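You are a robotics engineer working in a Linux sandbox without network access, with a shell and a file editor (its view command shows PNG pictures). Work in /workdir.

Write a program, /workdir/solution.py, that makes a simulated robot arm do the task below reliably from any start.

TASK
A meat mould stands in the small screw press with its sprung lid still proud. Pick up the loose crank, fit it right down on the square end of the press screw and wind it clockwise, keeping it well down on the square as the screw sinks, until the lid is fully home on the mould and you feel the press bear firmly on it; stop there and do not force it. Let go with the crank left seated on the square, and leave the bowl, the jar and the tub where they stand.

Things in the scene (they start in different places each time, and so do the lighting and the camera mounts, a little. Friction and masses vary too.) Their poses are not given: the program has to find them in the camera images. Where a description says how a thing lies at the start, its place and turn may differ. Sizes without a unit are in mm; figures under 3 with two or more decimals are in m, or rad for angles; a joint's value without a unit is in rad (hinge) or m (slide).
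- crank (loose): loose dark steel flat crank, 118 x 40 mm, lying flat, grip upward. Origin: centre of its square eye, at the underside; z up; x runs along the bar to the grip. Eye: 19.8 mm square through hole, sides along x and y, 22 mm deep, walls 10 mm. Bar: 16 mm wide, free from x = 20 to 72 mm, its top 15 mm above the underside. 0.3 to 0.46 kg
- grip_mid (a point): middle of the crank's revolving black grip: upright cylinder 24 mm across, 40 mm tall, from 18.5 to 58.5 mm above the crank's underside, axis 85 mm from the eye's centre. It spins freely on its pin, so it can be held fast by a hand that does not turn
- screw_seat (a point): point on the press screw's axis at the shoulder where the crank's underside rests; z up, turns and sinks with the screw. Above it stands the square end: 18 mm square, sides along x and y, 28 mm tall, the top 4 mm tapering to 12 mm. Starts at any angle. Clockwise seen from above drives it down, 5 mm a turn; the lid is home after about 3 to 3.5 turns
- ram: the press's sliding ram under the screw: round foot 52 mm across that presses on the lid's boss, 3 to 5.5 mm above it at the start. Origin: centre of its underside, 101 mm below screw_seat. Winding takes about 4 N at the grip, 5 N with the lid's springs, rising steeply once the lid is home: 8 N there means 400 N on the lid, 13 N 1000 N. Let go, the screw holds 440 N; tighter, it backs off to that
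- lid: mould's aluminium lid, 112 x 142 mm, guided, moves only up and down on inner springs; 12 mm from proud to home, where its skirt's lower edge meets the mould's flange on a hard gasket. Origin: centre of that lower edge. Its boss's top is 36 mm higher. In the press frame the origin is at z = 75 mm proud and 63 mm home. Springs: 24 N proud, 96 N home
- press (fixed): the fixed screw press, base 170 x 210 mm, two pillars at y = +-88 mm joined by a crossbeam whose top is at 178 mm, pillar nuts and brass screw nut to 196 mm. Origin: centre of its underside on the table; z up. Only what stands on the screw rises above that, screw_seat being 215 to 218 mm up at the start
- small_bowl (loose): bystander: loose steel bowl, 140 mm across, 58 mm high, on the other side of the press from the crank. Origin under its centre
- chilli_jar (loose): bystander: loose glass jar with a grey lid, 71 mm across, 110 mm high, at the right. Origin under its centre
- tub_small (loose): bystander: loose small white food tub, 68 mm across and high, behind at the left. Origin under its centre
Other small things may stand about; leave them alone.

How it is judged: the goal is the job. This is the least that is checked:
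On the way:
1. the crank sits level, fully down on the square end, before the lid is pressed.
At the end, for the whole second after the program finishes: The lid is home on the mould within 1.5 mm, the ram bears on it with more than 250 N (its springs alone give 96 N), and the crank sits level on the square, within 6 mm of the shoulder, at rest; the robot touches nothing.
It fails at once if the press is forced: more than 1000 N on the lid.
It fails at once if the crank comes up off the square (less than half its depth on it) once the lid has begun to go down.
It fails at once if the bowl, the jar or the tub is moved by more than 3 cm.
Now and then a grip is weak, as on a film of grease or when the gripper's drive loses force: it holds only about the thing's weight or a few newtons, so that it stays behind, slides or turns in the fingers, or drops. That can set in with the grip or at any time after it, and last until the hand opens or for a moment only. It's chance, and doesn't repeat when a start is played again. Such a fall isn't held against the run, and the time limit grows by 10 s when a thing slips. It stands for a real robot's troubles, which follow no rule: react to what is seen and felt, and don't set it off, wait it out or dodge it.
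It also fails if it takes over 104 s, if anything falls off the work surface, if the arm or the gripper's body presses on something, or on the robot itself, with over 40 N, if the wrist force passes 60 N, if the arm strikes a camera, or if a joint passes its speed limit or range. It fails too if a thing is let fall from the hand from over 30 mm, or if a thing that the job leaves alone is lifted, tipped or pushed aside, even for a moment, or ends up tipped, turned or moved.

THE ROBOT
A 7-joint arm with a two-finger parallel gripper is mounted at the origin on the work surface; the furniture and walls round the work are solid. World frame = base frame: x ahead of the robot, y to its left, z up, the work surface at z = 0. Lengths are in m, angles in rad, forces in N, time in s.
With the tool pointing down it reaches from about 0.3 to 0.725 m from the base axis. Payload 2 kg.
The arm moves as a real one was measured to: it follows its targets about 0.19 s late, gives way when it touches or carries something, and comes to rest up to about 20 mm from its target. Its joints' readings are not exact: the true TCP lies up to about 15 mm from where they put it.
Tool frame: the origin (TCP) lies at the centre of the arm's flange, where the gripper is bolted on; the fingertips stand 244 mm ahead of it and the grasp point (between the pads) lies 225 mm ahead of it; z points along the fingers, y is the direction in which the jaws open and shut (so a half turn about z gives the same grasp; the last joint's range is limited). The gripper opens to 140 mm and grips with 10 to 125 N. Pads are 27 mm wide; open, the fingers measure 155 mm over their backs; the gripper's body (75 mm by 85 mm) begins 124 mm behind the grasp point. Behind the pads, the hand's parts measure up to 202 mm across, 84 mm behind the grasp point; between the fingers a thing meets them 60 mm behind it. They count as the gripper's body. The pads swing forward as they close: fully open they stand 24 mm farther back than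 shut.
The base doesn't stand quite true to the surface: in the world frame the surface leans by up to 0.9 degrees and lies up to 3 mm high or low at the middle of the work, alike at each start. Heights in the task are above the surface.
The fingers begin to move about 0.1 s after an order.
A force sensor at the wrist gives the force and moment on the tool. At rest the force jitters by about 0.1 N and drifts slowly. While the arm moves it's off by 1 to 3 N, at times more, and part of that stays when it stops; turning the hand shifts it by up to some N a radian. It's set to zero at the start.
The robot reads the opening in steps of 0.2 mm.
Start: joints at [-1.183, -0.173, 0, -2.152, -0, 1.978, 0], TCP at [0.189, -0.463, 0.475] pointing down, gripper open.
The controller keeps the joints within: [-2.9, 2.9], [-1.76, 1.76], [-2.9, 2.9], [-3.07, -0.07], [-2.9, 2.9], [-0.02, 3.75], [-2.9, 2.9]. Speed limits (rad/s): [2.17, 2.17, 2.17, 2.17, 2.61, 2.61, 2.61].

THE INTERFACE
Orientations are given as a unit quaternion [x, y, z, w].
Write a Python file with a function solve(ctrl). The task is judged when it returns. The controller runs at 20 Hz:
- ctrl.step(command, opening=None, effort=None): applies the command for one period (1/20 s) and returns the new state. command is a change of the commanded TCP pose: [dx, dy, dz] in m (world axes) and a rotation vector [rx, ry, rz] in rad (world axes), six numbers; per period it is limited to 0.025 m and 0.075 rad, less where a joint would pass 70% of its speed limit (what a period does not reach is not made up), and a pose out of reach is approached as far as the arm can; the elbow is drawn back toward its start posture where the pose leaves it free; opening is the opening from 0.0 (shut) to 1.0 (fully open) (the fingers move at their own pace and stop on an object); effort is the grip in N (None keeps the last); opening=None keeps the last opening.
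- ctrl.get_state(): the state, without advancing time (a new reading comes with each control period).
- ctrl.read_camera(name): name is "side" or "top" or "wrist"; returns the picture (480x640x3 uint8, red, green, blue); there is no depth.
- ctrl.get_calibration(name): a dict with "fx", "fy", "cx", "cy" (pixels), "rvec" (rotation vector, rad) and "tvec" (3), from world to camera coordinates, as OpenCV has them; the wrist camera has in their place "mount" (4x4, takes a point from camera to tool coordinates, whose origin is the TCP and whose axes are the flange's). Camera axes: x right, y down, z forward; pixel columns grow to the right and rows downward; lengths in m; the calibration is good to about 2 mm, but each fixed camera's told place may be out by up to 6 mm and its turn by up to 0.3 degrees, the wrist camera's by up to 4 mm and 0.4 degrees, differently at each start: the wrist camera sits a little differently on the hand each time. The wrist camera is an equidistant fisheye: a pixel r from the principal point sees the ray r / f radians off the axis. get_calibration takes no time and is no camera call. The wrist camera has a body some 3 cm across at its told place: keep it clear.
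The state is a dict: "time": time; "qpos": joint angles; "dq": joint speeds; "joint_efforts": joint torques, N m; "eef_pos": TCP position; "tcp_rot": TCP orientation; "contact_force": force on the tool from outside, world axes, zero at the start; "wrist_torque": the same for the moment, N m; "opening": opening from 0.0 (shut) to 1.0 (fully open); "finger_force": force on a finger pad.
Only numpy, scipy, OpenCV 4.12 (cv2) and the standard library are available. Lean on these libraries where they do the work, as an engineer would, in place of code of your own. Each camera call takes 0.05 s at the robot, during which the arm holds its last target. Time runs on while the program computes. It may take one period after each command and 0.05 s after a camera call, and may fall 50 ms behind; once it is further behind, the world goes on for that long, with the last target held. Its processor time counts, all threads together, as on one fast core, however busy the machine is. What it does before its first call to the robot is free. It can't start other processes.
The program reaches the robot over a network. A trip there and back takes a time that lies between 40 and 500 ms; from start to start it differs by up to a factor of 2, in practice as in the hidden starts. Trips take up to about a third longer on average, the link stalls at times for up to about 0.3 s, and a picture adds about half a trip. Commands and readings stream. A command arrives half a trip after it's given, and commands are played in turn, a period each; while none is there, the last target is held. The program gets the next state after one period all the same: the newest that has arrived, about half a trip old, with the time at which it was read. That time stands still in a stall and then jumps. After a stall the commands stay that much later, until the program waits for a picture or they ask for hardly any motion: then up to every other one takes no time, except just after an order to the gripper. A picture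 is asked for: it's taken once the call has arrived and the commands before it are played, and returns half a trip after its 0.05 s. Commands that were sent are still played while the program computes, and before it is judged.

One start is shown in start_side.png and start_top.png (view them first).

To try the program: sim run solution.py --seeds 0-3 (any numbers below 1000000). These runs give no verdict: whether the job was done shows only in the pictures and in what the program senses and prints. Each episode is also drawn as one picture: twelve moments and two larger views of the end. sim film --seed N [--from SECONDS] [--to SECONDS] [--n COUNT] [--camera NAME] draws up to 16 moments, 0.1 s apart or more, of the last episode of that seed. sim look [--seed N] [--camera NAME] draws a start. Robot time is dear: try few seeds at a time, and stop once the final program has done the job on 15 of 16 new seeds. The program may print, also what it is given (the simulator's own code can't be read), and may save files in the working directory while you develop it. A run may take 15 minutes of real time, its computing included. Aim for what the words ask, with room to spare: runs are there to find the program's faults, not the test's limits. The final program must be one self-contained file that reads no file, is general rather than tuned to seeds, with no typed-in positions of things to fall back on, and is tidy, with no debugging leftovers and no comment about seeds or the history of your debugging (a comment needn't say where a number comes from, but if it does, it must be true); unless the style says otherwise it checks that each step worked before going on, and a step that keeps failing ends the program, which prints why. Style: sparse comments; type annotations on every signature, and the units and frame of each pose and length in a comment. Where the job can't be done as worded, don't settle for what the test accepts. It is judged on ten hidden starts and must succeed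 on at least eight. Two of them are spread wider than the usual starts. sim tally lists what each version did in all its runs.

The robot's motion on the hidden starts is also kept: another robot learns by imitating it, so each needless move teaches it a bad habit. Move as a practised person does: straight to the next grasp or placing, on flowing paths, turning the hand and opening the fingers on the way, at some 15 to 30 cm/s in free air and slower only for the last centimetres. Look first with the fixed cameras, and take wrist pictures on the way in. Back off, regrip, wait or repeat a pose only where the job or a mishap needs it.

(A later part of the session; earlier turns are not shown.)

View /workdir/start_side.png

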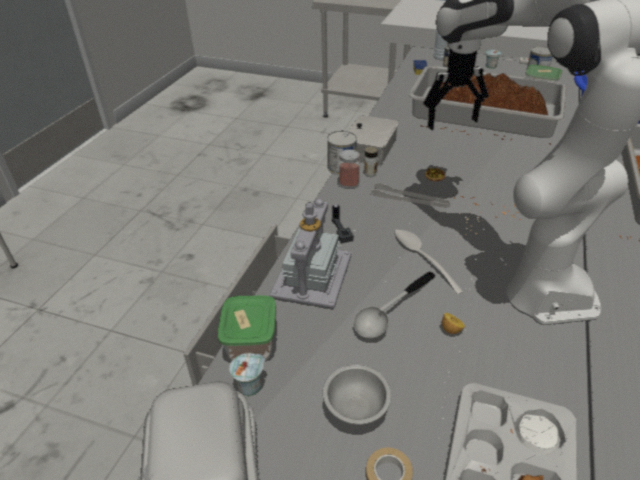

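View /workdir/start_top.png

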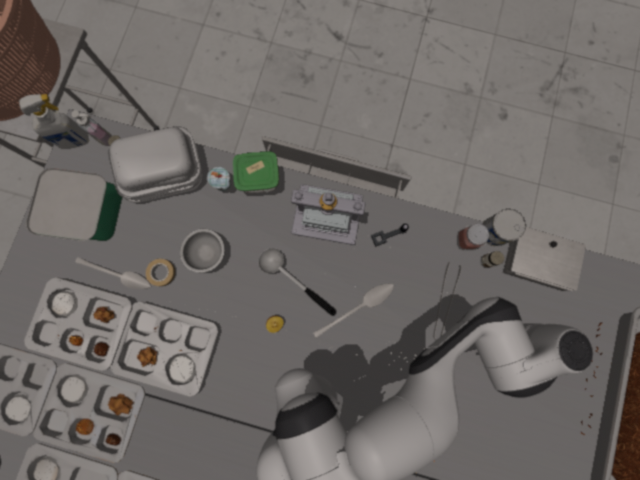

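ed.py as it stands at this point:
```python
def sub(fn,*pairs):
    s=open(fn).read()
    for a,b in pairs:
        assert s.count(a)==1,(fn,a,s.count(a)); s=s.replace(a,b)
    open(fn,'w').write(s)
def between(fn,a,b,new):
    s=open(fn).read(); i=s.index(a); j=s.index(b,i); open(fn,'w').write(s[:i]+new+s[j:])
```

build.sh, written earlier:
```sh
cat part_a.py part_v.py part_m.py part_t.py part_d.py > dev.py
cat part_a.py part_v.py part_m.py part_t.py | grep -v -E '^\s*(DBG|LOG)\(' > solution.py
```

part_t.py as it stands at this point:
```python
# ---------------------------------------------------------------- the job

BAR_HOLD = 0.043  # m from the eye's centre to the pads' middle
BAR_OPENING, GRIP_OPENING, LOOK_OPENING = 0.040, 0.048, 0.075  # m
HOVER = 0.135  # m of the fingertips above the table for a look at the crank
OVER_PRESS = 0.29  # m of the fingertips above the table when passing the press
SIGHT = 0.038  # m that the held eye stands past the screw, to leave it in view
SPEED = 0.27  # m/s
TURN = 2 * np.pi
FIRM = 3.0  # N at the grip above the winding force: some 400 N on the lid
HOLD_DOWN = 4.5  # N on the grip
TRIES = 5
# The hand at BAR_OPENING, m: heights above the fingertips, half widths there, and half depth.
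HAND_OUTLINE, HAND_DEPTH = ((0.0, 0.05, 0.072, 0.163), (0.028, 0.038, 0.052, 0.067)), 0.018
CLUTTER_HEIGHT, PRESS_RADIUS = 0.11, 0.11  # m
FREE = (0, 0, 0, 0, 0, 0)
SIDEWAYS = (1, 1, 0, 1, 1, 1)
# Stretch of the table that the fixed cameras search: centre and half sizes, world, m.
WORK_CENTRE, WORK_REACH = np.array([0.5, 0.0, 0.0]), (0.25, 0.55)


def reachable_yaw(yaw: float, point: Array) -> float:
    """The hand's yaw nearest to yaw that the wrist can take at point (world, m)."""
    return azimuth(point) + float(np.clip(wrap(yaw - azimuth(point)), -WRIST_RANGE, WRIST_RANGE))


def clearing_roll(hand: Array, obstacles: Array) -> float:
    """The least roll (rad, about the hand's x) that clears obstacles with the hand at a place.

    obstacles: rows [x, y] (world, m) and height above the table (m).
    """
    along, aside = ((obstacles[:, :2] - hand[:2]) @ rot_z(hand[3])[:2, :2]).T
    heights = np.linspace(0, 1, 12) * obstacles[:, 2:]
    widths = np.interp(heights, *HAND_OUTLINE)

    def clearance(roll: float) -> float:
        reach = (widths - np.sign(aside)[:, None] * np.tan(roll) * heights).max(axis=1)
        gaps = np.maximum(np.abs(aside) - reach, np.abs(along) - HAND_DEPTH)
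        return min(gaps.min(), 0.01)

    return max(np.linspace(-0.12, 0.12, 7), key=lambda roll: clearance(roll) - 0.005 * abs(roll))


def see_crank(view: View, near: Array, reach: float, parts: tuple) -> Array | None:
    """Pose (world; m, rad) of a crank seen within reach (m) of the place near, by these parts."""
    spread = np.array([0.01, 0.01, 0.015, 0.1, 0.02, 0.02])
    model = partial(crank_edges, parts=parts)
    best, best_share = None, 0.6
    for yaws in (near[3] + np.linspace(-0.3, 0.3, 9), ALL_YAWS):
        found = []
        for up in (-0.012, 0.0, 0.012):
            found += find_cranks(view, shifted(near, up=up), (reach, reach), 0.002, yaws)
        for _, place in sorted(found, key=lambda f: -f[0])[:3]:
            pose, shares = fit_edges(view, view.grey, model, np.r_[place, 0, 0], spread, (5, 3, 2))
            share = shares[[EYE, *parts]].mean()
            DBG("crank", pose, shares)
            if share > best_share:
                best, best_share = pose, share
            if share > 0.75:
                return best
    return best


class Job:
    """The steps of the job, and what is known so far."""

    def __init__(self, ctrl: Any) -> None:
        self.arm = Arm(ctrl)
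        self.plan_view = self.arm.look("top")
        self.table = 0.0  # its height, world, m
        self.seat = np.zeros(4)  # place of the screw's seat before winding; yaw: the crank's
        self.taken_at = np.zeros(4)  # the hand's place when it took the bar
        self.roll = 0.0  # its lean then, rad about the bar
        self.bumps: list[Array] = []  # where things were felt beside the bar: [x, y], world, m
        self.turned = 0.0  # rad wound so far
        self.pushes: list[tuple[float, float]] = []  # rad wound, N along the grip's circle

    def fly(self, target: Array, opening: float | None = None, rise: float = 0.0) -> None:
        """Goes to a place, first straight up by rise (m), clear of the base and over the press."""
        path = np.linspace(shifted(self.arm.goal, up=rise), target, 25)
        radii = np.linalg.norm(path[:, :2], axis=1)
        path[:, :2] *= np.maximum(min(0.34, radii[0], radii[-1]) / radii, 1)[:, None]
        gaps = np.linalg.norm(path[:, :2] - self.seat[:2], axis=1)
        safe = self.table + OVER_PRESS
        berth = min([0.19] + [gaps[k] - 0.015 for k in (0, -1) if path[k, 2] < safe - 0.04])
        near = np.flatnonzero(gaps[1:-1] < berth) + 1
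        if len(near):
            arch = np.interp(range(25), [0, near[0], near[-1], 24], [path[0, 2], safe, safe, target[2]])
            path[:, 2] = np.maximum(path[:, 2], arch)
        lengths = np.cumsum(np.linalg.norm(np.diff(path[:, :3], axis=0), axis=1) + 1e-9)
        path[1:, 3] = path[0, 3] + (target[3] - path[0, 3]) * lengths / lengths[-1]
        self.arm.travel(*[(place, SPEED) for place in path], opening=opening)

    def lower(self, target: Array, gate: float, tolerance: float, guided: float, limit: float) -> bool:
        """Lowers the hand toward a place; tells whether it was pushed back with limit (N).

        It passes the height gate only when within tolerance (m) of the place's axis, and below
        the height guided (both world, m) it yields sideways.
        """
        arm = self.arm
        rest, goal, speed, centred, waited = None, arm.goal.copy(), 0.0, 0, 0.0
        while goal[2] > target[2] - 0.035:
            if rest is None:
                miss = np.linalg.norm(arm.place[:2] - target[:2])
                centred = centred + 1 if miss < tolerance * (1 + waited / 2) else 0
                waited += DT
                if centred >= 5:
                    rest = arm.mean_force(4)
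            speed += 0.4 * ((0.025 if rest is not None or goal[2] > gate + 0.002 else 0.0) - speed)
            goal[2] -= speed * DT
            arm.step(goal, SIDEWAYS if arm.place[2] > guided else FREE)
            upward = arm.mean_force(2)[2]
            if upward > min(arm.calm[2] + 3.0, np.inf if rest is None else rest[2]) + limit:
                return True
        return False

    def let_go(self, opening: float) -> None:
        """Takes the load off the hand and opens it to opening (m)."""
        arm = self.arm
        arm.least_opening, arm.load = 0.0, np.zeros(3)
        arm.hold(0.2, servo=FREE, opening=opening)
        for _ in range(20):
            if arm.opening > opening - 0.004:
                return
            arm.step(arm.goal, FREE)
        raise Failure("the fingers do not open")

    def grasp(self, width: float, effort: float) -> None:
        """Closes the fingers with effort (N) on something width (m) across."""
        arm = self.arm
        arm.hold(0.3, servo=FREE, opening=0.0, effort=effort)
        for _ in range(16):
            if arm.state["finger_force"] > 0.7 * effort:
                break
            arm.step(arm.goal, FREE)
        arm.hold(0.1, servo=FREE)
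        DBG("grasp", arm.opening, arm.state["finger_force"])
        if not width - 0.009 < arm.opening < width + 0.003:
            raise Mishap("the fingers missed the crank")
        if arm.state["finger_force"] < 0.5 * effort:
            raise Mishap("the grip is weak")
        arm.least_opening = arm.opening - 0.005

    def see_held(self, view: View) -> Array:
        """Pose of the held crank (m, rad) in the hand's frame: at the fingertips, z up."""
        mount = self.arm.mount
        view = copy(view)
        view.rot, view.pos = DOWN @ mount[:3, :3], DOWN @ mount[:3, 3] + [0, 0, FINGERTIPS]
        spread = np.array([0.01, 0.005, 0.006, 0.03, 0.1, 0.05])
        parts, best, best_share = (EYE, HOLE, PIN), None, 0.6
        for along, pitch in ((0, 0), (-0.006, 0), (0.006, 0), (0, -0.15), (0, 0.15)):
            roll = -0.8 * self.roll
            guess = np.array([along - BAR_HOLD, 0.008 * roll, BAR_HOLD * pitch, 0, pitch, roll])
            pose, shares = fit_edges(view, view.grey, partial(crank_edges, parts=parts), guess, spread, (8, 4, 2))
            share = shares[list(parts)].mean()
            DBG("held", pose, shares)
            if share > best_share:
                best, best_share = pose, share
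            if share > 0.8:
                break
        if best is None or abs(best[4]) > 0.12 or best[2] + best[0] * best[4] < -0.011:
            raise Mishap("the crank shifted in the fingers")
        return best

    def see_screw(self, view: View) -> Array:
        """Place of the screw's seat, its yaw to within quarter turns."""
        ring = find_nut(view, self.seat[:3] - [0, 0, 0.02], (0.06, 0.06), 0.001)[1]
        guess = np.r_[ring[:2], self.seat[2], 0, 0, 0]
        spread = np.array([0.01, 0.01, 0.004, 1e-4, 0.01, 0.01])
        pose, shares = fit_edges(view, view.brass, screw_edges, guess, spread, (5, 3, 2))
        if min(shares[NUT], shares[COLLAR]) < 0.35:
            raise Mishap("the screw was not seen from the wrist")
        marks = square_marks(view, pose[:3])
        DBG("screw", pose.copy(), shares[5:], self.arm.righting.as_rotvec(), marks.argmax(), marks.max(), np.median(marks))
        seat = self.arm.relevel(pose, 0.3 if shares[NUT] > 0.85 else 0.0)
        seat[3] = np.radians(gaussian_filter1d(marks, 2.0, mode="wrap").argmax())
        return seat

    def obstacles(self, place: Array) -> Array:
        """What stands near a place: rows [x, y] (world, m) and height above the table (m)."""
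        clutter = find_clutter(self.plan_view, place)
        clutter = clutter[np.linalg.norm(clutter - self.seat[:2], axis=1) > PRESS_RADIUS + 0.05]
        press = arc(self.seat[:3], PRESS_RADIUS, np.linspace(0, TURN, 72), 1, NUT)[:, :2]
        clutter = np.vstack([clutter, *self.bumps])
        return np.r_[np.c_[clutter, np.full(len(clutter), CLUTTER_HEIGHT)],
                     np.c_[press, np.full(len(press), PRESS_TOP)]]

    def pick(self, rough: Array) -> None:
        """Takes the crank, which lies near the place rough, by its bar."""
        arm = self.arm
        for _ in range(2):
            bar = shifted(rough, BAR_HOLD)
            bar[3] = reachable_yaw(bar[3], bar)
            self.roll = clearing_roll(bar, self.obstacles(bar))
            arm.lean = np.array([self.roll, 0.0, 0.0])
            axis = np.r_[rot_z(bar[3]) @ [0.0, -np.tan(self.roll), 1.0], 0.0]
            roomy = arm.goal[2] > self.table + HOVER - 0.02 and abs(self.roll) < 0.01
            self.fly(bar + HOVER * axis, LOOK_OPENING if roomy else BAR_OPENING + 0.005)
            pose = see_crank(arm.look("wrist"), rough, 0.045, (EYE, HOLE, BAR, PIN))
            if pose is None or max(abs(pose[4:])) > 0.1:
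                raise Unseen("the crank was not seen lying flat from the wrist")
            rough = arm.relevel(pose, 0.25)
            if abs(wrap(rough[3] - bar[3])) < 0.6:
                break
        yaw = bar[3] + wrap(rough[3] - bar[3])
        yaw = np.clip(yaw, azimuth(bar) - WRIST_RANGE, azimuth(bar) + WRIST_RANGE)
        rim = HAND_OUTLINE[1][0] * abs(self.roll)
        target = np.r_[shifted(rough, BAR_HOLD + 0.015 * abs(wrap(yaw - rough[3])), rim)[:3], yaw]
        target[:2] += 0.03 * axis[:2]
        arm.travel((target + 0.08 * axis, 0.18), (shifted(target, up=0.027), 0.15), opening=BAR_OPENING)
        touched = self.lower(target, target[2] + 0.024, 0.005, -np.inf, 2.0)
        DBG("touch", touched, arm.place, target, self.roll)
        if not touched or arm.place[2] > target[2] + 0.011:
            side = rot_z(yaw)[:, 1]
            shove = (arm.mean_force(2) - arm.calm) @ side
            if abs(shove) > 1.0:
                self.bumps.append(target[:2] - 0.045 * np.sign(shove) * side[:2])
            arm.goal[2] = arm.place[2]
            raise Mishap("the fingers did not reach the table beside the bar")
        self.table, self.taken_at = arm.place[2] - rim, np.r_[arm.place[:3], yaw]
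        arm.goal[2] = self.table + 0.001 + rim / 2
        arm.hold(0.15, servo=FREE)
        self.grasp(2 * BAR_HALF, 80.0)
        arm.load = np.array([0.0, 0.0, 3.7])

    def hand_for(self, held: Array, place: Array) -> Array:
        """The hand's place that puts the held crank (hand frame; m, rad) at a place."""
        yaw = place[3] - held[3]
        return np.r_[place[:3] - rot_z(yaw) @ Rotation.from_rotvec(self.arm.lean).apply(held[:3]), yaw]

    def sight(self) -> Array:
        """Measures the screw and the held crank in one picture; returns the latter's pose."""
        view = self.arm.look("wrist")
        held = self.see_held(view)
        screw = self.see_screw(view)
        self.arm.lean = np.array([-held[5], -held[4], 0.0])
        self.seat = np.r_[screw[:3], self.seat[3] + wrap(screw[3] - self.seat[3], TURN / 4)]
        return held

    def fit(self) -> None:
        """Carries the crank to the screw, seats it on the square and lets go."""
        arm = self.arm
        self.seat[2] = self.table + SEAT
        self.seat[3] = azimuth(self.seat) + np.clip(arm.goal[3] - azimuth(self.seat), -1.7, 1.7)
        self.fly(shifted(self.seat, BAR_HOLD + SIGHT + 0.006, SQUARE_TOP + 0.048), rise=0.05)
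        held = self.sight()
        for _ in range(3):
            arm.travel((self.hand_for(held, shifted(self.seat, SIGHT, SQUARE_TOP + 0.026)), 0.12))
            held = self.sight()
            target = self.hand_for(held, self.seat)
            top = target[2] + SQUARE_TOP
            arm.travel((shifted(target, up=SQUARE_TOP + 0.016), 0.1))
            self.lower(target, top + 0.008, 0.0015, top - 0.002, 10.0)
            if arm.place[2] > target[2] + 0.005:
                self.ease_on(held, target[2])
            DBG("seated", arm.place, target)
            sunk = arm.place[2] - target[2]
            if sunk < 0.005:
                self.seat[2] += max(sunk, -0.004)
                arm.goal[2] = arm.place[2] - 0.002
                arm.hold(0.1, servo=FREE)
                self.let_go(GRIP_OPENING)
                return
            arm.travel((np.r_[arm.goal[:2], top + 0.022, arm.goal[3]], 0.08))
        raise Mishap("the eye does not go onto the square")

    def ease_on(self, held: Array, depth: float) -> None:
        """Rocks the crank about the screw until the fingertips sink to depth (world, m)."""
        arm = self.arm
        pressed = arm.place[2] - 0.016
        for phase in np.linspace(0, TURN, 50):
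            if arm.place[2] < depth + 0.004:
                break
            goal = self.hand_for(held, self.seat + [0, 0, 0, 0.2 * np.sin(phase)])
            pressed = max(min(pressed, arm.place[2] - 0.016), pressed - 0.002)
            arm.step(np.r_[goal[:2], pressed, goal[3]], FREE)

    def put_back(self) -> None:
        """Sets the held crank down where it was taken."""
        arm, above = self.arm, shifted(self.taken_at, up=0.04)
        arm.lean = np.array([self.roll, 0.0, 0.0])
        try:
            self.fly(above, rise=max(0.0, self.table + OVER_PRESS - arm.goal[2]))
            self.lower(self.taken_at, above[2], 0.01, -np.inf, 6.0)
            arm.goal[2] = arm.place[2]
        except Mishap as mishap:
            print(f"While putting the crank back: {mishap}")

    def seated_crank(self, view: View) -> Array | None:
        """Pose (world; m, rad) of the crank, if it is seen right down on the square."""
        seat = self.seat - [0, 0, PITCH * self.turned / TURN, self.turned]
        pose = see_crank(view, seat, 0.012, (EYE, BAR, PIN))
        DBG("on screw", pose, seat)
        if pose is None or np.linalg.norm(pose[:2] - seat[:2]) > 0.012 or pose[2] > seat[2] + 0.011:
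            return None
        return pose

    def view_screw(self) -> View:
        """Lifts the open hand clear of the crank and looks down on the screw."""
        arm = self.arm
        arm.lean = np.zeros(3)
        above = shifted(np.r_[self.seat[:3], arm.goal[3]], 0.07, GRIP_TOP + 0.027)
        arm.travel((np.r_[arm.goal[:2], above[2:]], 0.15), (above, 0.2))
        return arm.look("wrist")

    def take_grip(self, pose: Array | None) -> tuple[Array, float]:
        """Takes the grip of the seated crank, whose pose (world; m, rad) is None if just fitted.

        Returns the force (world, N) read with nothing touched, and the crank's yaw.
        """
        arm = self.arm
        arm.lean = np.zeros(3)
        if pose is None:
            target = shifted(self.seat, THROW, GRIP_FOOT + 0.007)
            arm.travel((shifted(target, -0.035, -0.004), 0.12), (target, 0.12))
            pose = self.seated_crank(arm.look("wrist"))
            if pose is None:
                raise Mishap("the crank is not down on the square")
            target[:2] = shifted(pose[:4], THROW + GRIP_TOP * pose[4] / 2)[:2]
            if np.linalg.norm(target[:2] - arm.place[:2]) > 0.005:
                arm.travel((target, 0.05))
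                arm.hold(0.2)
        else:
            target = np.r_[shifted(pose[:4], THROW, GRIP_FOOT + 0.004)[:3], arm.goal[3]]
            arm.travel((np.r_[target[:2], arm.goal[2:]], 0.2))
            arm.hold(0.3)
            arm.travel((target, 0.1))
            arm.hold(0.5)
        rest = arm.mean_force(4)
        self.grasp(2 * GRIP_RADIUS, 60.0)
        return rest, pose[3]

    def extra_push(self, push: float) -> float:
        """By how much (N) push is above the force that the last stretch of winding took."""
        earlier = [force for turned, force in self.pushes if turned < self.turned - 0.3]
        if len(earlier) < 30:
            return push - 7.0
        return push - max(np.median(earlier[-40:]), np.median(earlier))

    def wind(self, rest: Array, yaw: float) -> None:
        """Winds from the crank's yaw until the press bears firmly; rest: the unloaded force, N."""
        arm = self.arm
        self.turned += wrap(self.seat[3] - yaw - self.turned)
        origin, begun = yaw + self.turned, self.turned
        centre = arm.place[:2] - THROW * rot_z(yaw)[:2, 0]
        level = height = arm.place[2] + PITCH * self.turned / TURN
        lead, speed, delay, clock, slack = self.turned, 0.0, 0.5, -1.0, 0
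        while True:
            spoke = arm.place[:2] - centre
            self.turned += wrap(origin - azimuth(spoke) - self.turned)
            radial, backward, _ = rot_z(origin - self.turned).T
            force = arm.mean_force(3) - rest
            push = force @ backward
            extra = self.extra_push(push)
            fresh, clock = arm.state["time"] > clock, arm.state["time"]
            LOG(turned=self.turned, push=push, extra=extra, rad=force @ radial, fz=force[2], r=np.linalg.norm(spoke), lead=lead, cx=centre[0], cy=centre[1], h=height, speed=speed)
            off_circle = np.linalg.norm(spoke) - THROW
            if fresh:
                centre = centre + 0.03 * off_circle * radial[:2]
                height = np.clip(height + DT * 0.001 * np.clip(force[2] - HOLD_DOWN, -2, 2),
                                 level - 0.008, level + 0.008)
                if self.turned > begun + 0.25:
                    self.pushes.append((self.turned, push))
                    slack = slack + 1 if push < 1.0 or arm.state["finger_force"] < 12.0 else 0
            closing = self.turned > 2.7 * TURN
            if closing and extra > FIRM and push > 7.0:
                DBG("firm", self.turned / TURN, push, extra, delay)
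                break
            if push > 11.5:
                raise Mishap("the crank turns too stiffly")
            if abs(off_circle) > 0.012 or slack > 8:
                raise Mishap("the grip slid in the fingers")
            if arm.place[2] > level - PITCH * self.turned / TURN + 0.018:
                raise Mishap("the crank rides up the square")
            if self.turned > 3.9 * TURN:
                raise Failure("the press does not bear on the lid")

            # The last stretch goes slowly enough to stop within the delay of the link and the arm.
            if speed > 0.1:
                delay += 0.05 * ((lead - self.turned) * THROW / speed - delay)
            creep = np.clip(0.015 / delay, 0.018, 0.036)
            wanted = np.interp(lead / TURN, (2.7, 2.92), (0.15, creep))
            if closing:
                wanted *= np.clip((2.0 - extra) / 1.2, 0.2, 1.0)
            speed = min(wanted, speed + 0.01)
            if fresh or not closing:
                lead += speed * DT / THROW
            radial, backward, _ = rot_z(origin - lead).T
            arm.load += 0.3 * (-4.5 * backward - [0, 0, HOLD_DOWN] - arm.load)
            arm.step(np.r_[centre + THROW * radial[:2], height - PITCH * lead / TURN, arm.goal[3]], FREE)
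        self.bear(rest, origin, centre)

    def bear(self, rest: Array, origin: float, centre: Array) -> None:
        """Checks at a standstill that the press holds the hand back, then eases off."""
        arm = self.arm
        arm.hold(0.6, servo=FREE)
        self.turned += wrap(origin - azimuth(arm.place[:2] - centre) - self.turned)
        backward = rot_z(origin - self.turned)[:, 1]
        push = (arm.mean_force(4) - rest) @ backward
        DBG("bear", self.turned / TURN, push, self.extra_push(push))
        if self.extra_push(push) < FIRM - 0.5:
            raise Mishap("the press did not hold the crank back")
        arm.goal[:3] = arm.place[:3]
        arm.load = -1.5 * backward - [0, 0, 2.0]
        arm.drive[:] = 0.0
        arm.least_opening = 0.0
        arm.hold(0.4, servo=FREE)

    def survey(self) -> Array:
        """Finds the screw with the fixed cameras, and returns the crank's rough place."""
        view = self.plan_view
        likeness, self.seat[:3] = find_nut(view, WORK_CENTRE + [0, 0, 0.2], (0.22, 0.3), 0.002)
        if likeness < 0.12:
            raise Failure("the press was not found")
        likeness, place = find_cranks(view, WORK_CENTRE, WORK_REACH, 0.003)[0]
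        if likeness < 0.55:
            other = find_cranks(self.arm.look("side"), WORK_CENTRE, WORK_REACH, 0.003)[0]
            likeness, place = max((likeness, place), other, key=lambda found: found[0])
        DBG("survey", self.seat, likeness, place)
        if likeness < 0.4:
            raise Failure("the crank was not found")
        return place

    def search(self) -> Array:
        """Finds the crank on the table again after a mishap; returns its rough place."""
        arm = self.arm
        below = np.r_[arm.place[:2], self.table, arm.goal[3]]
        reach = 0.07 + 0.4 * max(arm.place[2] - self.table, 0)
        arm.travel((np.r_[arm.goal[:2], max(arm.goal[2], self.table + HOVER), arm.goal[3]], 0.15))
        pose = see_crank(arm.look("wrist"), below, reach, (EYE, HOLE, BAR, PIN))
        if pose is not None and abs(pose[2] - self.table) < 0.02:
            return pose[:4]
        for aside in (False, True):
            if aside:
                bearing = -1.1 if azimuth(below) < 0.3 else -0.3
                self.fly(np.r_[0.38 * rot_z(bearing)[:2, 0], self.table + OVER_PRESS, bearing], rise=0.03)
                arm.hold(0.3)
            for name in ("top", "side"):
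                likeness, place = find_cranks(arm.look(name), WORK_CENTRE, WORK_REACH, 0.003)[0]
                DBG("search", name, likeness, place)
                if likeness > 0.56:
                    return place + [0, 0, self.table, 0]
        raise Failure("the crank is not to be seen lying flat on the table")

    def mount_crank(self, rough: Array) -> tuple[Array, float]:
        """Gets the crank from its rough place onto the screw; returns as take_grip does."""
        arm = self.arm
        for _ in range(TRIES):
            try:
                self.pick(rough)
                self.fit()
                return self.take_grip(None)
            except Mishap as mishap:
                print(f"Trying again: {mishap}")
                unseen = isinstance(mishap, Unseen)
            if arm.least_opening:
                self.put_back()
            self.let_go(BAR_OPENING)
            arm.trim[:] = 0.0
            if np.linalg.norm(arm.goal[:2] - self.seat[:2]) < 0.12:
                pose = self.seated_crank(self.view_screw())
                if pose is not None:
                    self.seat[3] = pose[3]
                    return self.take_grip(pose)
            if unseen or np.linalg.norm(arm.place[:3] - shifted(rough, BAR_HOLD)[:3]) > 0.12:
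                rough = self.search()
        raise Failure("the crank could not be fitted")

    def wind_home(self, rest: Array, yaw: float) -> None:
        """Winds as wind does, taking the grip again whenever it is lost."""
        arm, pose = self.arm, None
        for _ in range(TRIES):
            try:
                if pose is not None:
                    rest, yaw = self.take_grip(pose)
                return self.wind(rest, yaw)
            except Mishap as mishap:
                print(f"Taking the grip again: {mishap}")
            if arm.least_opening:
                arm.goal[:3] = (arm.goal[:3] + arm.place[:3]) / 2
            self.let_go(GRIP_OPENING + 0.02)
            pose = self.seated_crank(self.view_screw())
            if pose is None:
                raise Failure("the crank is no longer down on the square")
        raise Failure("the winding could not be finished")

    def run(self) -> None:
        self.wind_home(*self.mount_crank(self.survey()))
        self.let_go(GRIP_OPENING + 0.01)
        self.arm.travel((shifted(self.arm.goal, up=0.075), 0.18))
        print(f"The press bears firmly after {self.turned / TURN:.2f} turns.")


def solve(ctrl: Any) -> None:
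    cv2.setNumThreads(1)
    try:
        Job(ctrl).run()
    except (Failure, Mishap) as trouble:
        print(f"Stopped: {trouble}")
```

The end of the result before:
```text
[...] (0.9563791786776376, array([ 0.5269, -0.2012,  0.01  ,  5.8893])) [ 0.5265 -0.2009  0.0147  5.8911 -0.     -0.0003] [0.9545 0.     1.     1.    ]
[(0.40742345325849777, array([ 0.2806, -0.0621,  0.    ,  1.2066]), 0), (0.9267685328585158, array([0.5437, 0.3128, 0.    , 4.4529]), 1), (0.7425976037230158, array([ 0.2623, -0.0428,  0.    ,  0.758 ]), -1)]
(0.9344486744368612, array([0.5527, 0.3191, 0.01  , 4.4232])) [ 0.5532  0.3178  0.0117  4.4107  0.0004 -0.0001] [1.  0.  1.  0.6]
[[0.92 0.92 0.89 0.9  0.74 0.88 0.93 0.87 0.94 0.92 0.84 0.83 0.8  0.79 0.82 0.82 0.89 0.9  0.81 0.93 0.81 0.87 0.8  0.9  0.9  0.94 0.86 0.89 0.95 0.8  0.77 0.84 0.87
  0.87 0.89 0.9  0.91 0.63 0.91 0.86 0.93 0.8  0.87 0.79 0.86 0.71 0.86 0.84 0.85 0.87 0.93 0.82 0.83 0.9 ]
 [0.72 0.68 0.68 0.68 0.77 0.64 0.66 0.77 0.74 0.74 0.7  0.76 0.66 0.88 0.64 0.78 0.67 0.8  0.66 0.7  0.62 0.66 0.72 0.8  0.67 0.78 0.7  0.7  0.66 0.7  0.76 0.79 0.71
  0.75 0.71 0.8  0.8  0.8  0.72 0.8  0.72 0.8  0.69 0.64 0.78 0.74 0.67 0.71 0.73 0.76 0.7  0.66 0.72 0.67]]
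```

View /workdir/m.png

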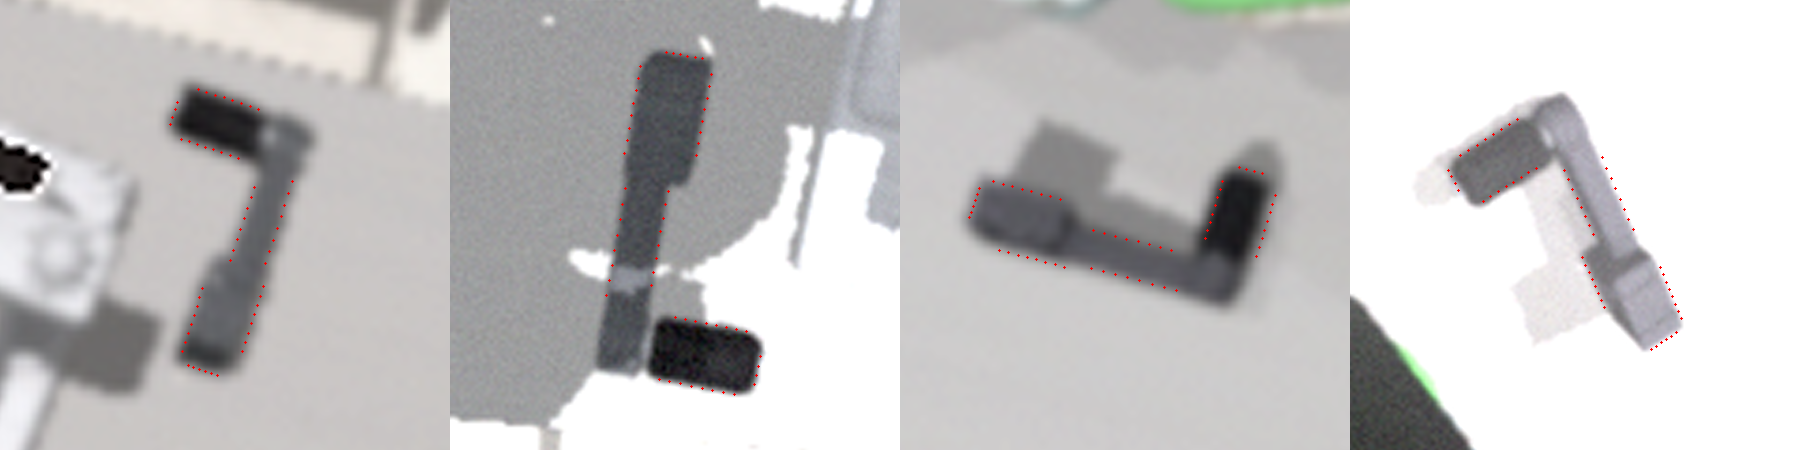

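```bash
cd /workdir; python3 - <<'E'
from ed import *
between('part_t.py','def clearing_roll(','class Job','''def clearance(hand: Array, roll: float, obstacles: Array) -> float:
    """The gap (m, up to 0.01) left by the hand coming down to a place, rolled (rad) about its x.

    obstacles: rows [x, y] (world, m) and height above the table (m).
    """
    along, aside = ((obstacles[:, :2] - hand[:2]) @ rot_z(hand[3])[:2, :2]).T
    heights = np.linspace(0, 1, 12) * obstacles[:, 2:]
    reach = np.interp(heights, *HAND_OUTLINE) - np.sign(aside)[:, None] * np.tan(roll) * heights
    return min(np.maximum(np.abs(aside) - reach.max(axis=1), np.abs(along) - HAND_DEPTH).min(), 0.01)


def see_crank(view: View, near: Array, reach: float, parts: tuple, side: int = 0) -> Array | None:
    """Pose (world; m, rad) of a crank seen within reach (m) of the place near, by these parts."""
    spread = np.array([0.01, 0.01, 0.015, 0.1, 0.02, 0.02]) * ([1, 1, 0.2, 1, 0.1, 0.1] if side else 1)
    model = crank_model(side) if side else partial(crank_edges, parts=parts)
    best, best_share = None, 0.6
    for yaws in (near[3] + np.linspace(-0.3, 0.3, 9), ALL_YAWS):
        found = []
        for up in (0.0,) if side else (-0.012, 0.0, 0.012):
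            found += find_cranks(view, shifted(near, up=up), (reach, reach), 0.002, side, yaws)
        for _, place in sorted(found, key=lambda f: -f[0])[:3]:
            pose, shares = fit_edges(view, view.grey, model, np.r_[place, 0, 0], spread, (5, 3, 2))
            share = shares[[EYE, *parts]].mean()
            DBG("crank", pose, shares)
            if share > best_share:
                best, best_share = pose, share
            if share > 0.75:
                return best
    return best


''')
sub('part_t.py',
("            self.roll = clearing_roll(bar, self.obstacles(bar))\n","""            obstacles = self.obstacles(bar)
            self.roll = max(np.linspace(-0.12, 0.12, 7),
                            key=lambda roll: clearance(bar, roll, obstacles) - 0.005 * abs(roll))
"""),
("    def hand_for(",'''    def roll_over(self, rough: Array, side: int) -> Array:
        """Tips a crank that lies on its side back onto its underside; returns its rough place."""
        arm = self.arm
        obstacles = self.obstacles(rough)
        hands = [np.r_[rough[:3], reachable_yaw(rough[3] + k * TURN / 4, rough)] for k in (1, 2, 3)]
        hand = max(hands, key=lambda h: clearance(h, 0, obstacles) - 0.001 * abs(h[3] - arm.goal[3]))
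        self.fly(shifted(hand, 0.02, HOVER), 0.0)
        pose = see_crank(arm.look("wrist"), rough, 0.045, (EYE, BAR, GRIP), side)
        if pose is None:
            raise Unseen("the fallen crank was not seen from the wrist")
        gripward = np.r_[side * rot_z(pose[3])[:, 1], 0.0]
        top = np.r_[pose[:2], self.table + 2 * EYE_HALF, hand[3]] + EYE_TOP / 2 * gripward
        arm.travel((shifted(top, up=0.018), 0.15))
        if not self.lower(top, top[2] + 0.014, 0.003, -np.inf, 2.5):
            raise Unseen("the fingertips missed the fallen crank")
        arm.goal[2], arm.load = arm.place[2], np.array([0.0, 0.0, -4.0])
        arm.travel((arm.goal - 0.05 * gripward, 0.05))
        arm.load = np.zeros(3)
        arm.travel((shifted(arm.goal, up=0.05), 0.15))
        return np.r_[pose[:2], self.table, pose[3]] - EYE_HALF * gripward

    def hand_for('''),
)
between('part_t.py','    def search(','    def wind_home(','''    def search(self) -> tuple[Array, int]:
        """Finds the crank on the table again; returns its rough place and side, as for crank_model."""
        arm = self.arm
        bearing = azimuth(arm.goal) + (0.7 if azimuth(arm.goal) > 0 else -0.7)
        arm.lean = np.zeros(3)
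        self.fly(np.r_[0.38 * rot_z(bearing)[:2, 0], self.table + OVER_PRESS, bearing],
                 rise=max(0.0, self.table + HOVER - arm.goal[2]))
        arm.hold(0.2)
        self.plan_view = arm.look("top")
        for sides, least in (((0,), 0.55), ((1, -1), 0.7)):
            found = [(*find_cranks(self.plan_view, WORK_CENTRE, WORK_REACH, 0.003, side)[0], side)
                     for side in sides]
            likeness, place, side = max(found, key=lambda f: f[0])
            DBG("search", likeness, place, side)
            if likeness > least:
                return shifted(place, up=self.table), side
        raise Failure("the crank is not to be seen on the table")

    def mount_crank(self, rough: Array) -> tuple[Array, float]:
        """Gets the crank from its rough place onto the screw; returns as take_grip does."""
        arm, side = self.arm, 0
        for _ in range(TRIES):
            try:
                if side:
                    rough, side = self.roll_over(rough, side), 0
                self.pick(rough)
                self.fit()
                return self.take_grip(None)
            except Mishap as mishap:
                print(f"Trying again: {mishap}")
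                unseen = isinstance(mishap, Unseen)
            if arm.least_opening:
                self.put_back()
            self.let_go(BAR_OPENING)
            arm.trim[:] = 0.0
            if np.linalg.norm(arm.place[:2] - self.seat[:2]) < 0.12 and not unseen:
                pose = self.seated_crank(self.view_screw())
                if pose is not None:
                    self.seat[3] = pose[3]
                    return self.take_grip(pose)
            if unseen or np.linalg.norm(arm.place[:3] - shifted(rough, BAR_HOLD)[:3]) > 0.15:
                rough, side = self.search()
        raise Failure("the crank could not be fitted")

''')
E
echo '{"3178":["carry"],"4536":["over"],"4475":["carry"],"1451":["high"]}' > faults.json
sh build.sh; sim run fault.py --seeds 0,3,100,106 | grep -v -E "final|done|firm |held|screw \["
```

```text
seed 0: ran (60.94 s, 4.37 s of it while the program computed)
  peaks (forces smoothed over 0.04 s; joint_speed as a share of its limit): {'wrist_N': 7.7, 'joint_speed': 0.46}
  printed:
    0.0 survey [ 0.558 -0.026  0.2    0.   ] 0.9232 [ 0.4955 -0.3134  0.      6.0987]
    2.79 crank [ 0.4906 -0.3183  0.0125  6.0866 -0.0006 -0.0155] [1. 1. 1. 0. 1.]
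    5.68 touch True [ 0.532  -0.3279  0.0112 -0.1895] [ 0.533  -0.3253  0.0124 -0.1966] 0.0
    6.33 grasp 0.0114 80.8733
    7.39 FAULT carry
    Trying again: the crank slipped out of the fingers
    10.64 search 0.4173 [0.3116 0.0168 0.     4.3185] 0
    10.64 search 0.9654 [ 0.6012 -0.1946  0.      6.0237] 1
    14.33 crank [ 0.5942 -0.1975  0.0031  5.9666  0.0004  0.0009] [0.8636 0.     1.     1.    ]
    20.8 crank [ 0.6109 -0.2522  0.0292  5.6726  0.1849 -0.0404] [0.0588 0.65   0.1875 0.     0.5   ]
    20.8 crank [ 0.6128 -0.2545  0.0188  5.7072  0.1744 -0.0093] [0.0294 0.65   0.25   0.     0.6667]
    20.8 crank [ 0.6117 -0.2533  0.0243  5.6954  0.1832 -0.01  ] [0.     0.6    0.3125 0.     0.5833]
    20.8 crank [ 0.5943 -0.2291  0.0279  1.0981 -0.011  -0.0004] [0.3235 0.15   0.125  0.     0.5833]
    20.8 crank [ 0.5942 -0.2308  0.0237  1.0786  0.0901  0.0186] [0.3235 0.1    0.1875 0.     0.9167]
    20.8 crank [ 0.6132 -0.2548  0.0166  5.6908  0.1742  0.0192] [0.   0.65 0.25 0.   0.5 ]
    Trying again: the crank was not seen lying flat from the wrist
    23.91 search 0.415 [0.3116 0.0168 0.     4.3185] 0
    23.91 search 0.9726 [ 0.6008 -0.2129  0.      0.5783] 1
    28.07 crank [ 0.5967 -0.2157  0.0093  0.5801  0.0003  0.0004] [1. 0. 1. 1.]
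    35.84 crank [ 0.6217 -0.1982  0.0054  0.8678 -0.1742 -0.0141] [0.1765 0.2    0.3125 0.     0.8333]
    35.84 crank [ 0.6158 -0.2037  0.0208  0.8547 -0.0021 -0.0034] [0.1176 0.2    0.3125 0.     0.8333]
    35.84 crank [ 0.622  -0.1997 -0.0007  0.8878  0.0041  0.0041] [0.2059 0.15   0.25   0.     0.4167]
    35.84 crank [ 0.6269 -0.2412 -0.0052  1.2417  0.0056  0.0246] [0.6176 0.     0.8125 0.     0.4167]
    35.84 crank [ 0.6259 -0.2407  0.0073  1.2271  0.1187 -0.0443] [0.7059 0.     0.6875 0.     0.5833]
    35.84 crank [ 0.6257 -0.2415  0.0048  1.2117  0.2742 -0.0229] [0.6765 0.1    0.9375 0.     0.3333]
    Trying again: the crank was not seen lying flat from the wrist
    39.03 search 0.4165 [0.3116 0.0168 0.     4.3185] 0
    39.03 search 0.9662 [ 0.6317 -0.24    0.      1.1769] 1
    42.59 crank [ 0.6284 -0.2438  0.0102  1.1869  0.0004  0.001 ] [1.    0.    0.875 1.   ]
    49.8 crank [ 0.6875 -0.2696 -0.0274  1.0713  0.0049  0.0566] [0.1765 0.45   0.3125 0.     0.1667]
    49.8 crank [ 0.6817 -0.2707  0.0031  1.0508  0.0031 -0.0637] [0.1471 0.35   0.375  0.     0.5   ]
    49.8 crank [ 0.6799 -0.2707  0.0122  1.0363  0.0018 -0.0426] [0.0882 0.35   0.25   0.     0.4167]
    49.8 crank [ 0.6828 -0.2691  0.0017  1.0523 -0.0108 -0.0703] [0.0882 0.25   0.3125 0.     0.1667]
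    49.8 crank [ 0.6885 -0.2733  0.0419  1.3432 -0.0646 -0.0136] [0.5882 0.2    0.5    0.     0.4167]
    49.8 crank [ 0.6797 -0.2707  0.0135  1.0365  0.0008 -0.0365] [0.0882 0.35   0.25   0.     0.4167]
    Trying again: the crank was not seen lying flat from the wrist
    52.94 search 0.4175 [0.3116 0.0168 0.     4.3185] 0
    52.94 search 0.7213 [0.3244 0.     0.     4.0841] -1
    56.32 crank [ 0.3218 -0.0062  0.0082  3.9333  0.0001 -0.    ] [0.4545 0.     0.4375 0.2   ]
    56.32 crank [ 0.335   0.0061  0.0125  4.146  -0.     -0.0001] [0.2273 0.     0.375  0.3   ]
    56.32 crank [ 0.3319  0.0113 -0.0025  4.3662  0.      0.0001] [0.2273 0.     0.5    0.4   ]
    56.32 crank [ 0.3218 -0.0063  0.008   3.9355  0.0001 -0.    ] [0.4545 0.     0.5    0.25  ]
    56.32 crank [ 0.3655 -0.0232  0.0138  5.8199 -0.0002 -0.    ] [0.2273 0.     0.4375 0.45  ]
    56.32 crank [ 0.3665 -0.023   0.0049  5.9593  0.0002 -0.0002] [0.4091 0.     0.5625 0.75  ]
    Trying again: the fallen crank was not seen from the wrist
    58.89 search 0.4191 [0.3116 0.0168 0.     4.3185] 0
    58.89 search 0.6572 [ 0.3453 -0.3121  0.      1.1769] 1
    Stopped: the crank is not to be seen on the table
    d/r036_3178.pkl
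seed 3: ran (40.67 s, 1.07 s of it while the program computed)
  peaks (forces smoothed over 0.04 s; joint_speed as a share of its limit): {'wrist_N': 12.22, 'joint_speed': 0.34}
  printed:
    0.0 survey [ 0.522 -0.034  0.2    0.   ] 0.9275 [ 0.5703 -0.2726  0.      4.5529]
    2.92 crank [ 0.5656 -0.2735  0.0123  4.5074 -0.0134 -0.0137] [1.  0.9 1.  0.  1. ]
    5.8 touch True [ 0.5584 -0.3152  0.0113 -1.7814] [ 0.5583 -0.3146  0.0124 -1.7758] 0.0
    6.45 grasp 0.0114 80.9111
    12.03 FAULT over
    Trying again: the crank slipped out of the fingers
    14.53 crank [ 0.5245 -0.0293  0.2272 -1.8044  0.0713 -0.0173] [0.7941 0.     1.     0.     1.    ]
    17.73 grasp 0.021 58.8165
    35.61 bear 3.2689 10.359 4.2442
    The press bears firmly after 3.27 turns.
    d/r035_4536.pkl
seed 100: ran (67.88 s, 3.79 s of it while the program computed)
  peaks (forces smoothed over 0.04 s; joint_speed as a share of its limit): {'wrist_N': 6.88, 'joint_speed': 0.52}
  printed:
    0.0 survey [0.564 0.004 0.2   0.   ] 0.826 [0.5292 0.3944 0.     2.643 ]
    5.03 crank [ 0.5434  0.413   0.0059  2.6626  0.0128 -0.0062] [1.   0.95 1.   0.   1.  ]
    7.96 touch True [0.5053 0.4332 0.0063 2.6564] [0.5039 0.4329 0.0057 2.6626] 0.0
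    8.6 grasp 0.0114 80.9603
    9.75 FAULT carry
    Trying again: the crank slipped out of the fingers
    12.86 search 0.4621 [0.4003 0.191  0.     5.8893] 0
    12.86 search 0.8914 [0.4722 0.1556 0.     2.8822] -1
    16.2 crank [0.4821 0.1693 0.0062 2.8589 0.0001 0.0007] [1.  0.  0.5 1. ]
    24.23 crank [ 0.4437  0.1933 -0.0051  2.5757 -0.003   0.0273] [0.2941 0.15   0.1875 0.     0.0833]
    24.23 crank [ 0.4501  0.1841  0.0271  2.4798 -0.0354  0.0042] [0.1176 0.35   0.25   0.     0.3333]
    24.23 crank [0.4506 0.1904 0.0029 2.5869 0.0003 0.0225] [0.2647 0.     0.1875 0.     0.1667]
    24.23 crank [ 0.466   0.1559  0.0262  1.7355 -0.063   0.1019] [0.4412 0.5    0.75   0.     0.1667]
    24.23 crank [ 0.4658  0.1559  0.025   1.7339 -0.0617  0.0951] [0.4706 0.5    0.8125 0.     0.25  ]
    24.23 crank [ 0.4699  0.1564  0.0079  1.8455 -0.1399 -0.0139] [0.2941 0.5    0.5    0.     0.25  ]
    Trying again: the crank was not seen lying flat from the wrist
    27.31 search 0.4598 [0.6303 0.0928 0.     4.1638] 0
    27.31 search 0.9019 [0.4543 0.136  0.     1.835 ] -1
    31.25 crank [ 0.4617  0.1513  0.0136  1.8015 -0.0003 -0.0003] [0.7727 0.     0.5    1.    ]
    37.99 crank [ 0.4681  0.1551 -0.0001  1.7643  0.0114  0.0205] [0.4118 0.1    0.75   0.     0.5   ]
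    37.99 crank [ 0.4686  0.1554 -0.0021  1.7638 -0.0059  0.0061] [0.4706 0.05   0.75   0.     0.4167]
    37.99 crank [ 0.4685  0.1549  0.0039  1.7775  0.022  -0.0314] [0.4706 0.1    0.75   0.     0.3333]
    37.99 crank [ 0.4691  0.1541 -0.0013  1.7842 -0.0059  0.0005] [0.5    0.     0.8125 0.     0.25  ]
    37.99 crank [ 0.4684  0.155  -0.0008  1.7653  0.0089  0.0135] [0.5  0.05 0.75 0.   0.5 ]
    37.99 crank [0.4755 0.1548 0.0005 1.867  0.3342 0.02  ] [0.4118 0.25   0.75   0.     0.3333]
    Trying again: the crank was not seen lying flat from the wrist
    40.52 search 0.4605 [0.6303 0.0928 0.     4.1638] 0
    40.52 search 0.8986 [0.455  0.1364 0.     1.885 ] -1
    43.93 crank [0.4642 0.1511 0.0086 1.8537 0.0002 0.0001] [0.5909 0.     1.     0.7   ]
    43.93 crank [0.4641 0.1511 0.0089 1.8529 0.0002 0.0001] [0.5909 0.     1.     0.7   ]
    43.93 crank [0.4643 0.1512 0.0085 1.854  0.0002 0.0001] [0.5909 0.     1.     0.7   ]
    43.93 crank [0.4641 0.1511 0.0089 1.8529 0.0002 0.0001] [0.5909 0.     1.     0.7   ]
    43.93 crank [ 0.4678  0.1492 -0.0069  2.0618  0.0001  0.0001] [0.4545 0.     0.375  0.2   ]
    43.93 crank [ 0.4582  0.149   0.0065  1.8773  0.     -0.0001] [0.4091 0.     0.375  0.6   ]
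    50.64 crank [ 0.4713  0.1578 -0.0144  1.8138  0.1063  0.0077] [0.6471 0.     0.8125 0.     0.4167]
    50.64 crank [ 0.4703  0.157  -0.0016  1.8199  0.0042 -0.0442] [0.6176 0.05   0.75   0.     0.5833]
    50.64 crank [ 0.4683  0.155   0.016   1.8111  0.0022 -0.0588] [0.5    0.1    0.6875 0.     0.1667]
    50.64 crank [ 0.4713  0.1575 -0.0074  1.8315  0.0066 -0.0315] [0.5882 0.     0.8125 0.     0.25  ]
    50.64 crank [ 0.4701  0.1571 -0.0042  1.8153  0.0188 -0.0135] [0.6471 0.     0.75   0.     0.25  ]
    50.64 crank [ 0.4717  0.1579 -0.0118  1.8329  0.0075 -0.0235] [0.6471 0.     0.8125 0.     0.4167]
    Trying again: the crank was not seen lying flat from the wrist
    53.22 search 0.4605 [0.6303 0.0928 0.     4.1638] 0
    53.22 search 0.894 [0.456  0.1367 0.     1.91  ] -1
    56.6 crank [0.4646 0.1522 0.0087 1.8685 0.0001 0.    ] [0.5909 0.     1.     0.65  ]
    56.6 crank [ 0.4589  0.15    0.0069  1.8881 -0.     -0.    ] [0.4545 0.     0.3125 0.65  ]
    56.6 crank [ 0.4588  0.15    0.0073  1.8863 -0.     -0.    ] [0.4091 0.     0.375  0.65  ]
    56.6 crank [ 0.4644  0.152   0.0092  1.8678  0.0001 -0.    ] [0.5909 0.     1.     0.75  ]
    56.6 crank [ 0.4598  0.1501  0.0061  1.9002  0.0001 -0.    ] [0.4545 0.     0.375  0.55  ]
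    56.6 crank [ 0.4587  0.15    0.0073  1.8852 -0.     -0.    ] [0.4091 0.     0.3125 0.65  ]
    63.43 crank [ 0.471   0.1587 -0.0121  1.8437  0.0064 -0.024 ] [0.5882 0.     0.8125 0.     0.3333]
    63.43 crank [ 0.4706  0.1584 -0.0093  1.84   -0.0001 -0.0224] [0.6176 0.05   0.8125 0.     0.3333]
    63.43 crank [ 0.4694  0.1569  0.0033  1.828   0.0046 -0.0526] [0.5588 0.05   0.75   0.     0.3333]
    63.43 crank [ 0.471   0.1587 -0.0117  1.8432  0.0051 -0.0242] [0.6176 0.     0.8125 0.     0.4167]
    63.43 crank [ 0.4696  0.157   0.0011  1.8269  0.0467 -0.0471] [0.5588 0.1    0.8125 0.     0.4167]
    63.43 crank [ 0.4716  0.1593 -0.0204  1.855  -0.0015 -0.0098] [0.5294 0.     0.875  0.     0.0833]
    Trying again: the crank was not seen lying flat from the wrist
    65.96 search 0.4606 [0.6303 0.0928 0.     4.1638] 0
    65.96 search 0.8913 [0.456  0.1375 0.     1.9397] -1
    Stopped: the crank could not be fitted
    d/r038_4475.pkl
seed 106: ran (72.73 s, 4.11 s of it while the program computed)
  peaks (forces smoothed over 0.04 s; joint_speed as a share of its limit): {'wrist_N': 10.37, 'joint_speed': 0.47}
  printed:
    0.0 survey [ 0.572 -0.058  0.2    0.   ] 0.8584 [0.4994 0.2455 0.     0.758 ]
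    4.94 crank [ 0.5073  0.2545  0.0058  0.714  -0.0037 -0.0041] [1. 1. 1. 0. 1.]
    8.06 touch True [0.5397 0.2824 0.0065 0.7071] [0.5393 0.2827 0.0058 0.714 ] 0.0
    8.65 grasp 0.0114 80.9608
    10.3 FAULT high
    Trying again: the crank slipped out of the fingers
    12.32 crank [ 0.5713 -0.0563  0.2358  1.0844 -0.0068 -0.0023] [0.2647 0.     0.0625 0.     0.1667]
    12.32 crank [ 0.5709 -0.0567  0.2231  0.9438 -0.0015  0.0006] [0.3235 0.     0.125  0.     0.    ]
    12.32 crank [ 0.5714 -0.0567  0.2168  0.966  -0.0008  0.0001] [0.4118 0.     0.0625 0.     0.    ]
    12.32 crank [ 0.5714 -0.0564  0.2323  1.1467 -0.0013  0.0359] [0.2941 0.     0.125  0.     0.4167]
    12.32 crank [ 0.5697 -0.0621  0.2366  1.1249 -0.0018 -0.0145] [0.2647 0.     0.1875 0.     0.1667]
    12.32 crank [ 0.5712 -0.0553  0.2377  4.4715  0.0034 -0.0004] [0.3824 0.     0.0625 0.     0.25  ]
    12.32 on screw None [ 0.572 -0.058  0.223  0.714]
    14.99 search 0.4595 [ 0.2816 -0.0606  0.      1.2019] 0
    14.99 search 0.9328 [0.5574 0.3008 0.     4.4529] 1
    19.32 crank [ 0.5672  0.308   0.0038  4.4008  0.0008 -0.0008] [1.  0.  1.  0.5]
    25.93 crank [0.5566 0.3123 0.0062 4.8436 0.0158 0.004 ] [0.3235 0.25   0.4375 0.     0.    ]
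    25.93 crank [ 0.5655  0.2725  0.0448  4.593   0.001  -0.1025] [0.1765 0.15   0.25   0.     0.    ]
    25.93 crank [ 0.5656  0.2715  0.0414  4.6195  0.0033 -0.0431] [0.1765 0.15   0.25   0.     0.0833]
    25.93 crank [0.5297 0.3233 0.0057 4.9684 0.0023 0.0054] [0.2647 0.25   0.5625 0.     0.4167]
    25.93 crank [ 0.5292  0.3236  0.0058  4.9745  0.0054 -0.0034] [0.2353 0.25   0.625  0.     0.3333]
    25.93 crank [ 0.5212  0.3201 -0.0177  5.0808 -0.0014 -0.0126] [0.4706 0.     0.8125 0.     0.25  ]
    Trying again: the crank was not seen lying flat from the wrist
    29.58 search 0.4398 [ 0.2494 -0.0512  0.      0.5236] 0
    29.58 search 0.9491 [0.5153 0.3055 0.     5.0813] 1
    33.04 crank [ 0.5234  0.3193  0.0012  5.0361  0.0002 -0.0014] [1.    0.    0.625 0.95 ]
    41.43 crank [0.5491 0.2923 0.0268 5.1781 0.013  0.0143] [0.1176 0.1    0.3125 0.     0.0833]
    41.43 crank [ 0.553   0.2917  0.0124  5.121  -0.0001 -0.0001] [0.1471 0.     0.4375 0.     0.    ]
    41.43 crank [ 0.5491  0.2862 -0.0045  5.2391 -0.0088 -0.0008] [0.1471 0.1    0.3125 0.     0.    ]
    41.43 crank [ 0.5101  0.3034  0.0271  0.0012 -0.1414 -0.0677] [0.3529 0.2    0.5625 0.     0.1667]
    41.43 crank [ 0.5106  0.302   0.0129  6.2614 -0.0695 -0.0214] [0.2941 0.3    0.5625 0.     0.1667]
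    41.43 crank [ 0.5066  0.3136 -0.0051  6.0194 -0.0079  0.0172] [0.2941 0.05   0.4375 0.     0.25  ]
    Trying again: the crank was not seen lying flat from the wrist
    44.6 search 0.4604 [0.572  0.3013 0.     3.301 ] 0
    44.6 search 0.9799 [0.5    0.288  0.     6.1785] 1
    47.66 crank [ 0.5072  0.2989  0.0101  6.1709 -0.0003  0.001 ] [0.6818 0.     1.     0.85  ]
    54.19 crank [ 0.5516  0.3123 -0.022   6.1847 -0.0035 -0.0116] [0.1471 0.     0.375  0.     0.0833]
    54.19 crank [ 0.5479  0.3057 -0.0275  6.3081 -0.006   0.0002] [0.1765 0.05   0.375  0.     0.0833]
    54.19 crank [ 0.5497  0.307  -0.0355  6.2931 -0.0029 -0.006 ] [0.1176 0.05   0.375  0.     0.    ]
    54.19 crank [ 0.5228  0.2702  0.027   1.3453 -0.0701 -0.1371] [0.4118 0.45   0.625  0.     0.3333]
    54.19 crank [ 0.5239  0.2693  0.0142  1.3502 -0.0846  0.0061] [0.4412 0.2    0.625  0.     0.25  ]
    54.19 crank [ 0.5275  0.2639 -0.023   1.3081 -0.0013  0.0296] [0.5882 0.     1.     0.     0.0833]
    Trying again: the crank was not seen lying flat from the wrist
    57.09 search 0.4335 [ 0.2494 -0.0512  0.      0.5236] 0
    57.09 search 0.9246 [0.5203 0.2564 0.     1.2816] 1
    60.89 crank [0.5266 0.2662 0.0114 1.2741 0.0001 0.0004] [0.9545 0.     1.     1.    ]
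    67.67 crank [ 0.5653  0.2505 -0.0048  1.4698  0.0636  0.0436] [0.1176 0.2    0.5    0.     0.25  ]
    67.67 crank [ 0.5749  0.255  -0.0131  1.6373  0.0086  0.001 ] [0.4706 0.     0.875  0.     0.    ]
    67.67 crank [ 0.573   0.2543  0.0106  1.6547  0.0105 -0.0264] [0.5    0.     0.6875 0.     0.1667]
    67.67 crank [ 0.5797  0.2394  0.0299  1.8368  0.0033 -0.0255] [0.2941 0.25   0.125  0.     0.1667]
    67.67 crank [ 0.5732  0.2543  0.0086  1.6487  0.0374 -0.0165] [0.4706 0.     0.6875 0.     0.25  ]
    67.67 crank [ 0.573   0.2544  0.0106  1.6569  0.0087 -0.0241] [0.5    0.     0.6875 0.     0.25  ]
    Trying again: the crank was not seen lying flat from the wrist
    70.62 search 0.4223 [ 0.2494 -0.0512  0.      0.5236] 0
    70.62 search 0.9322 [0.5684 0.2477 0.     1.5958] 1
    Stopped: the crank could not be fitted
    d/r037_1451.pkl
seed 0 drawn, picture: /workdir/pics/film_41_0.png
seed 3 drawn, picture: /workdir/pics/film_41_3.png
seed 100 drawn, picture: /workdir/pics/film_41_100.png
seed 106 drawn, picture: /workdir/pics/film_41_106.png
4 run
```

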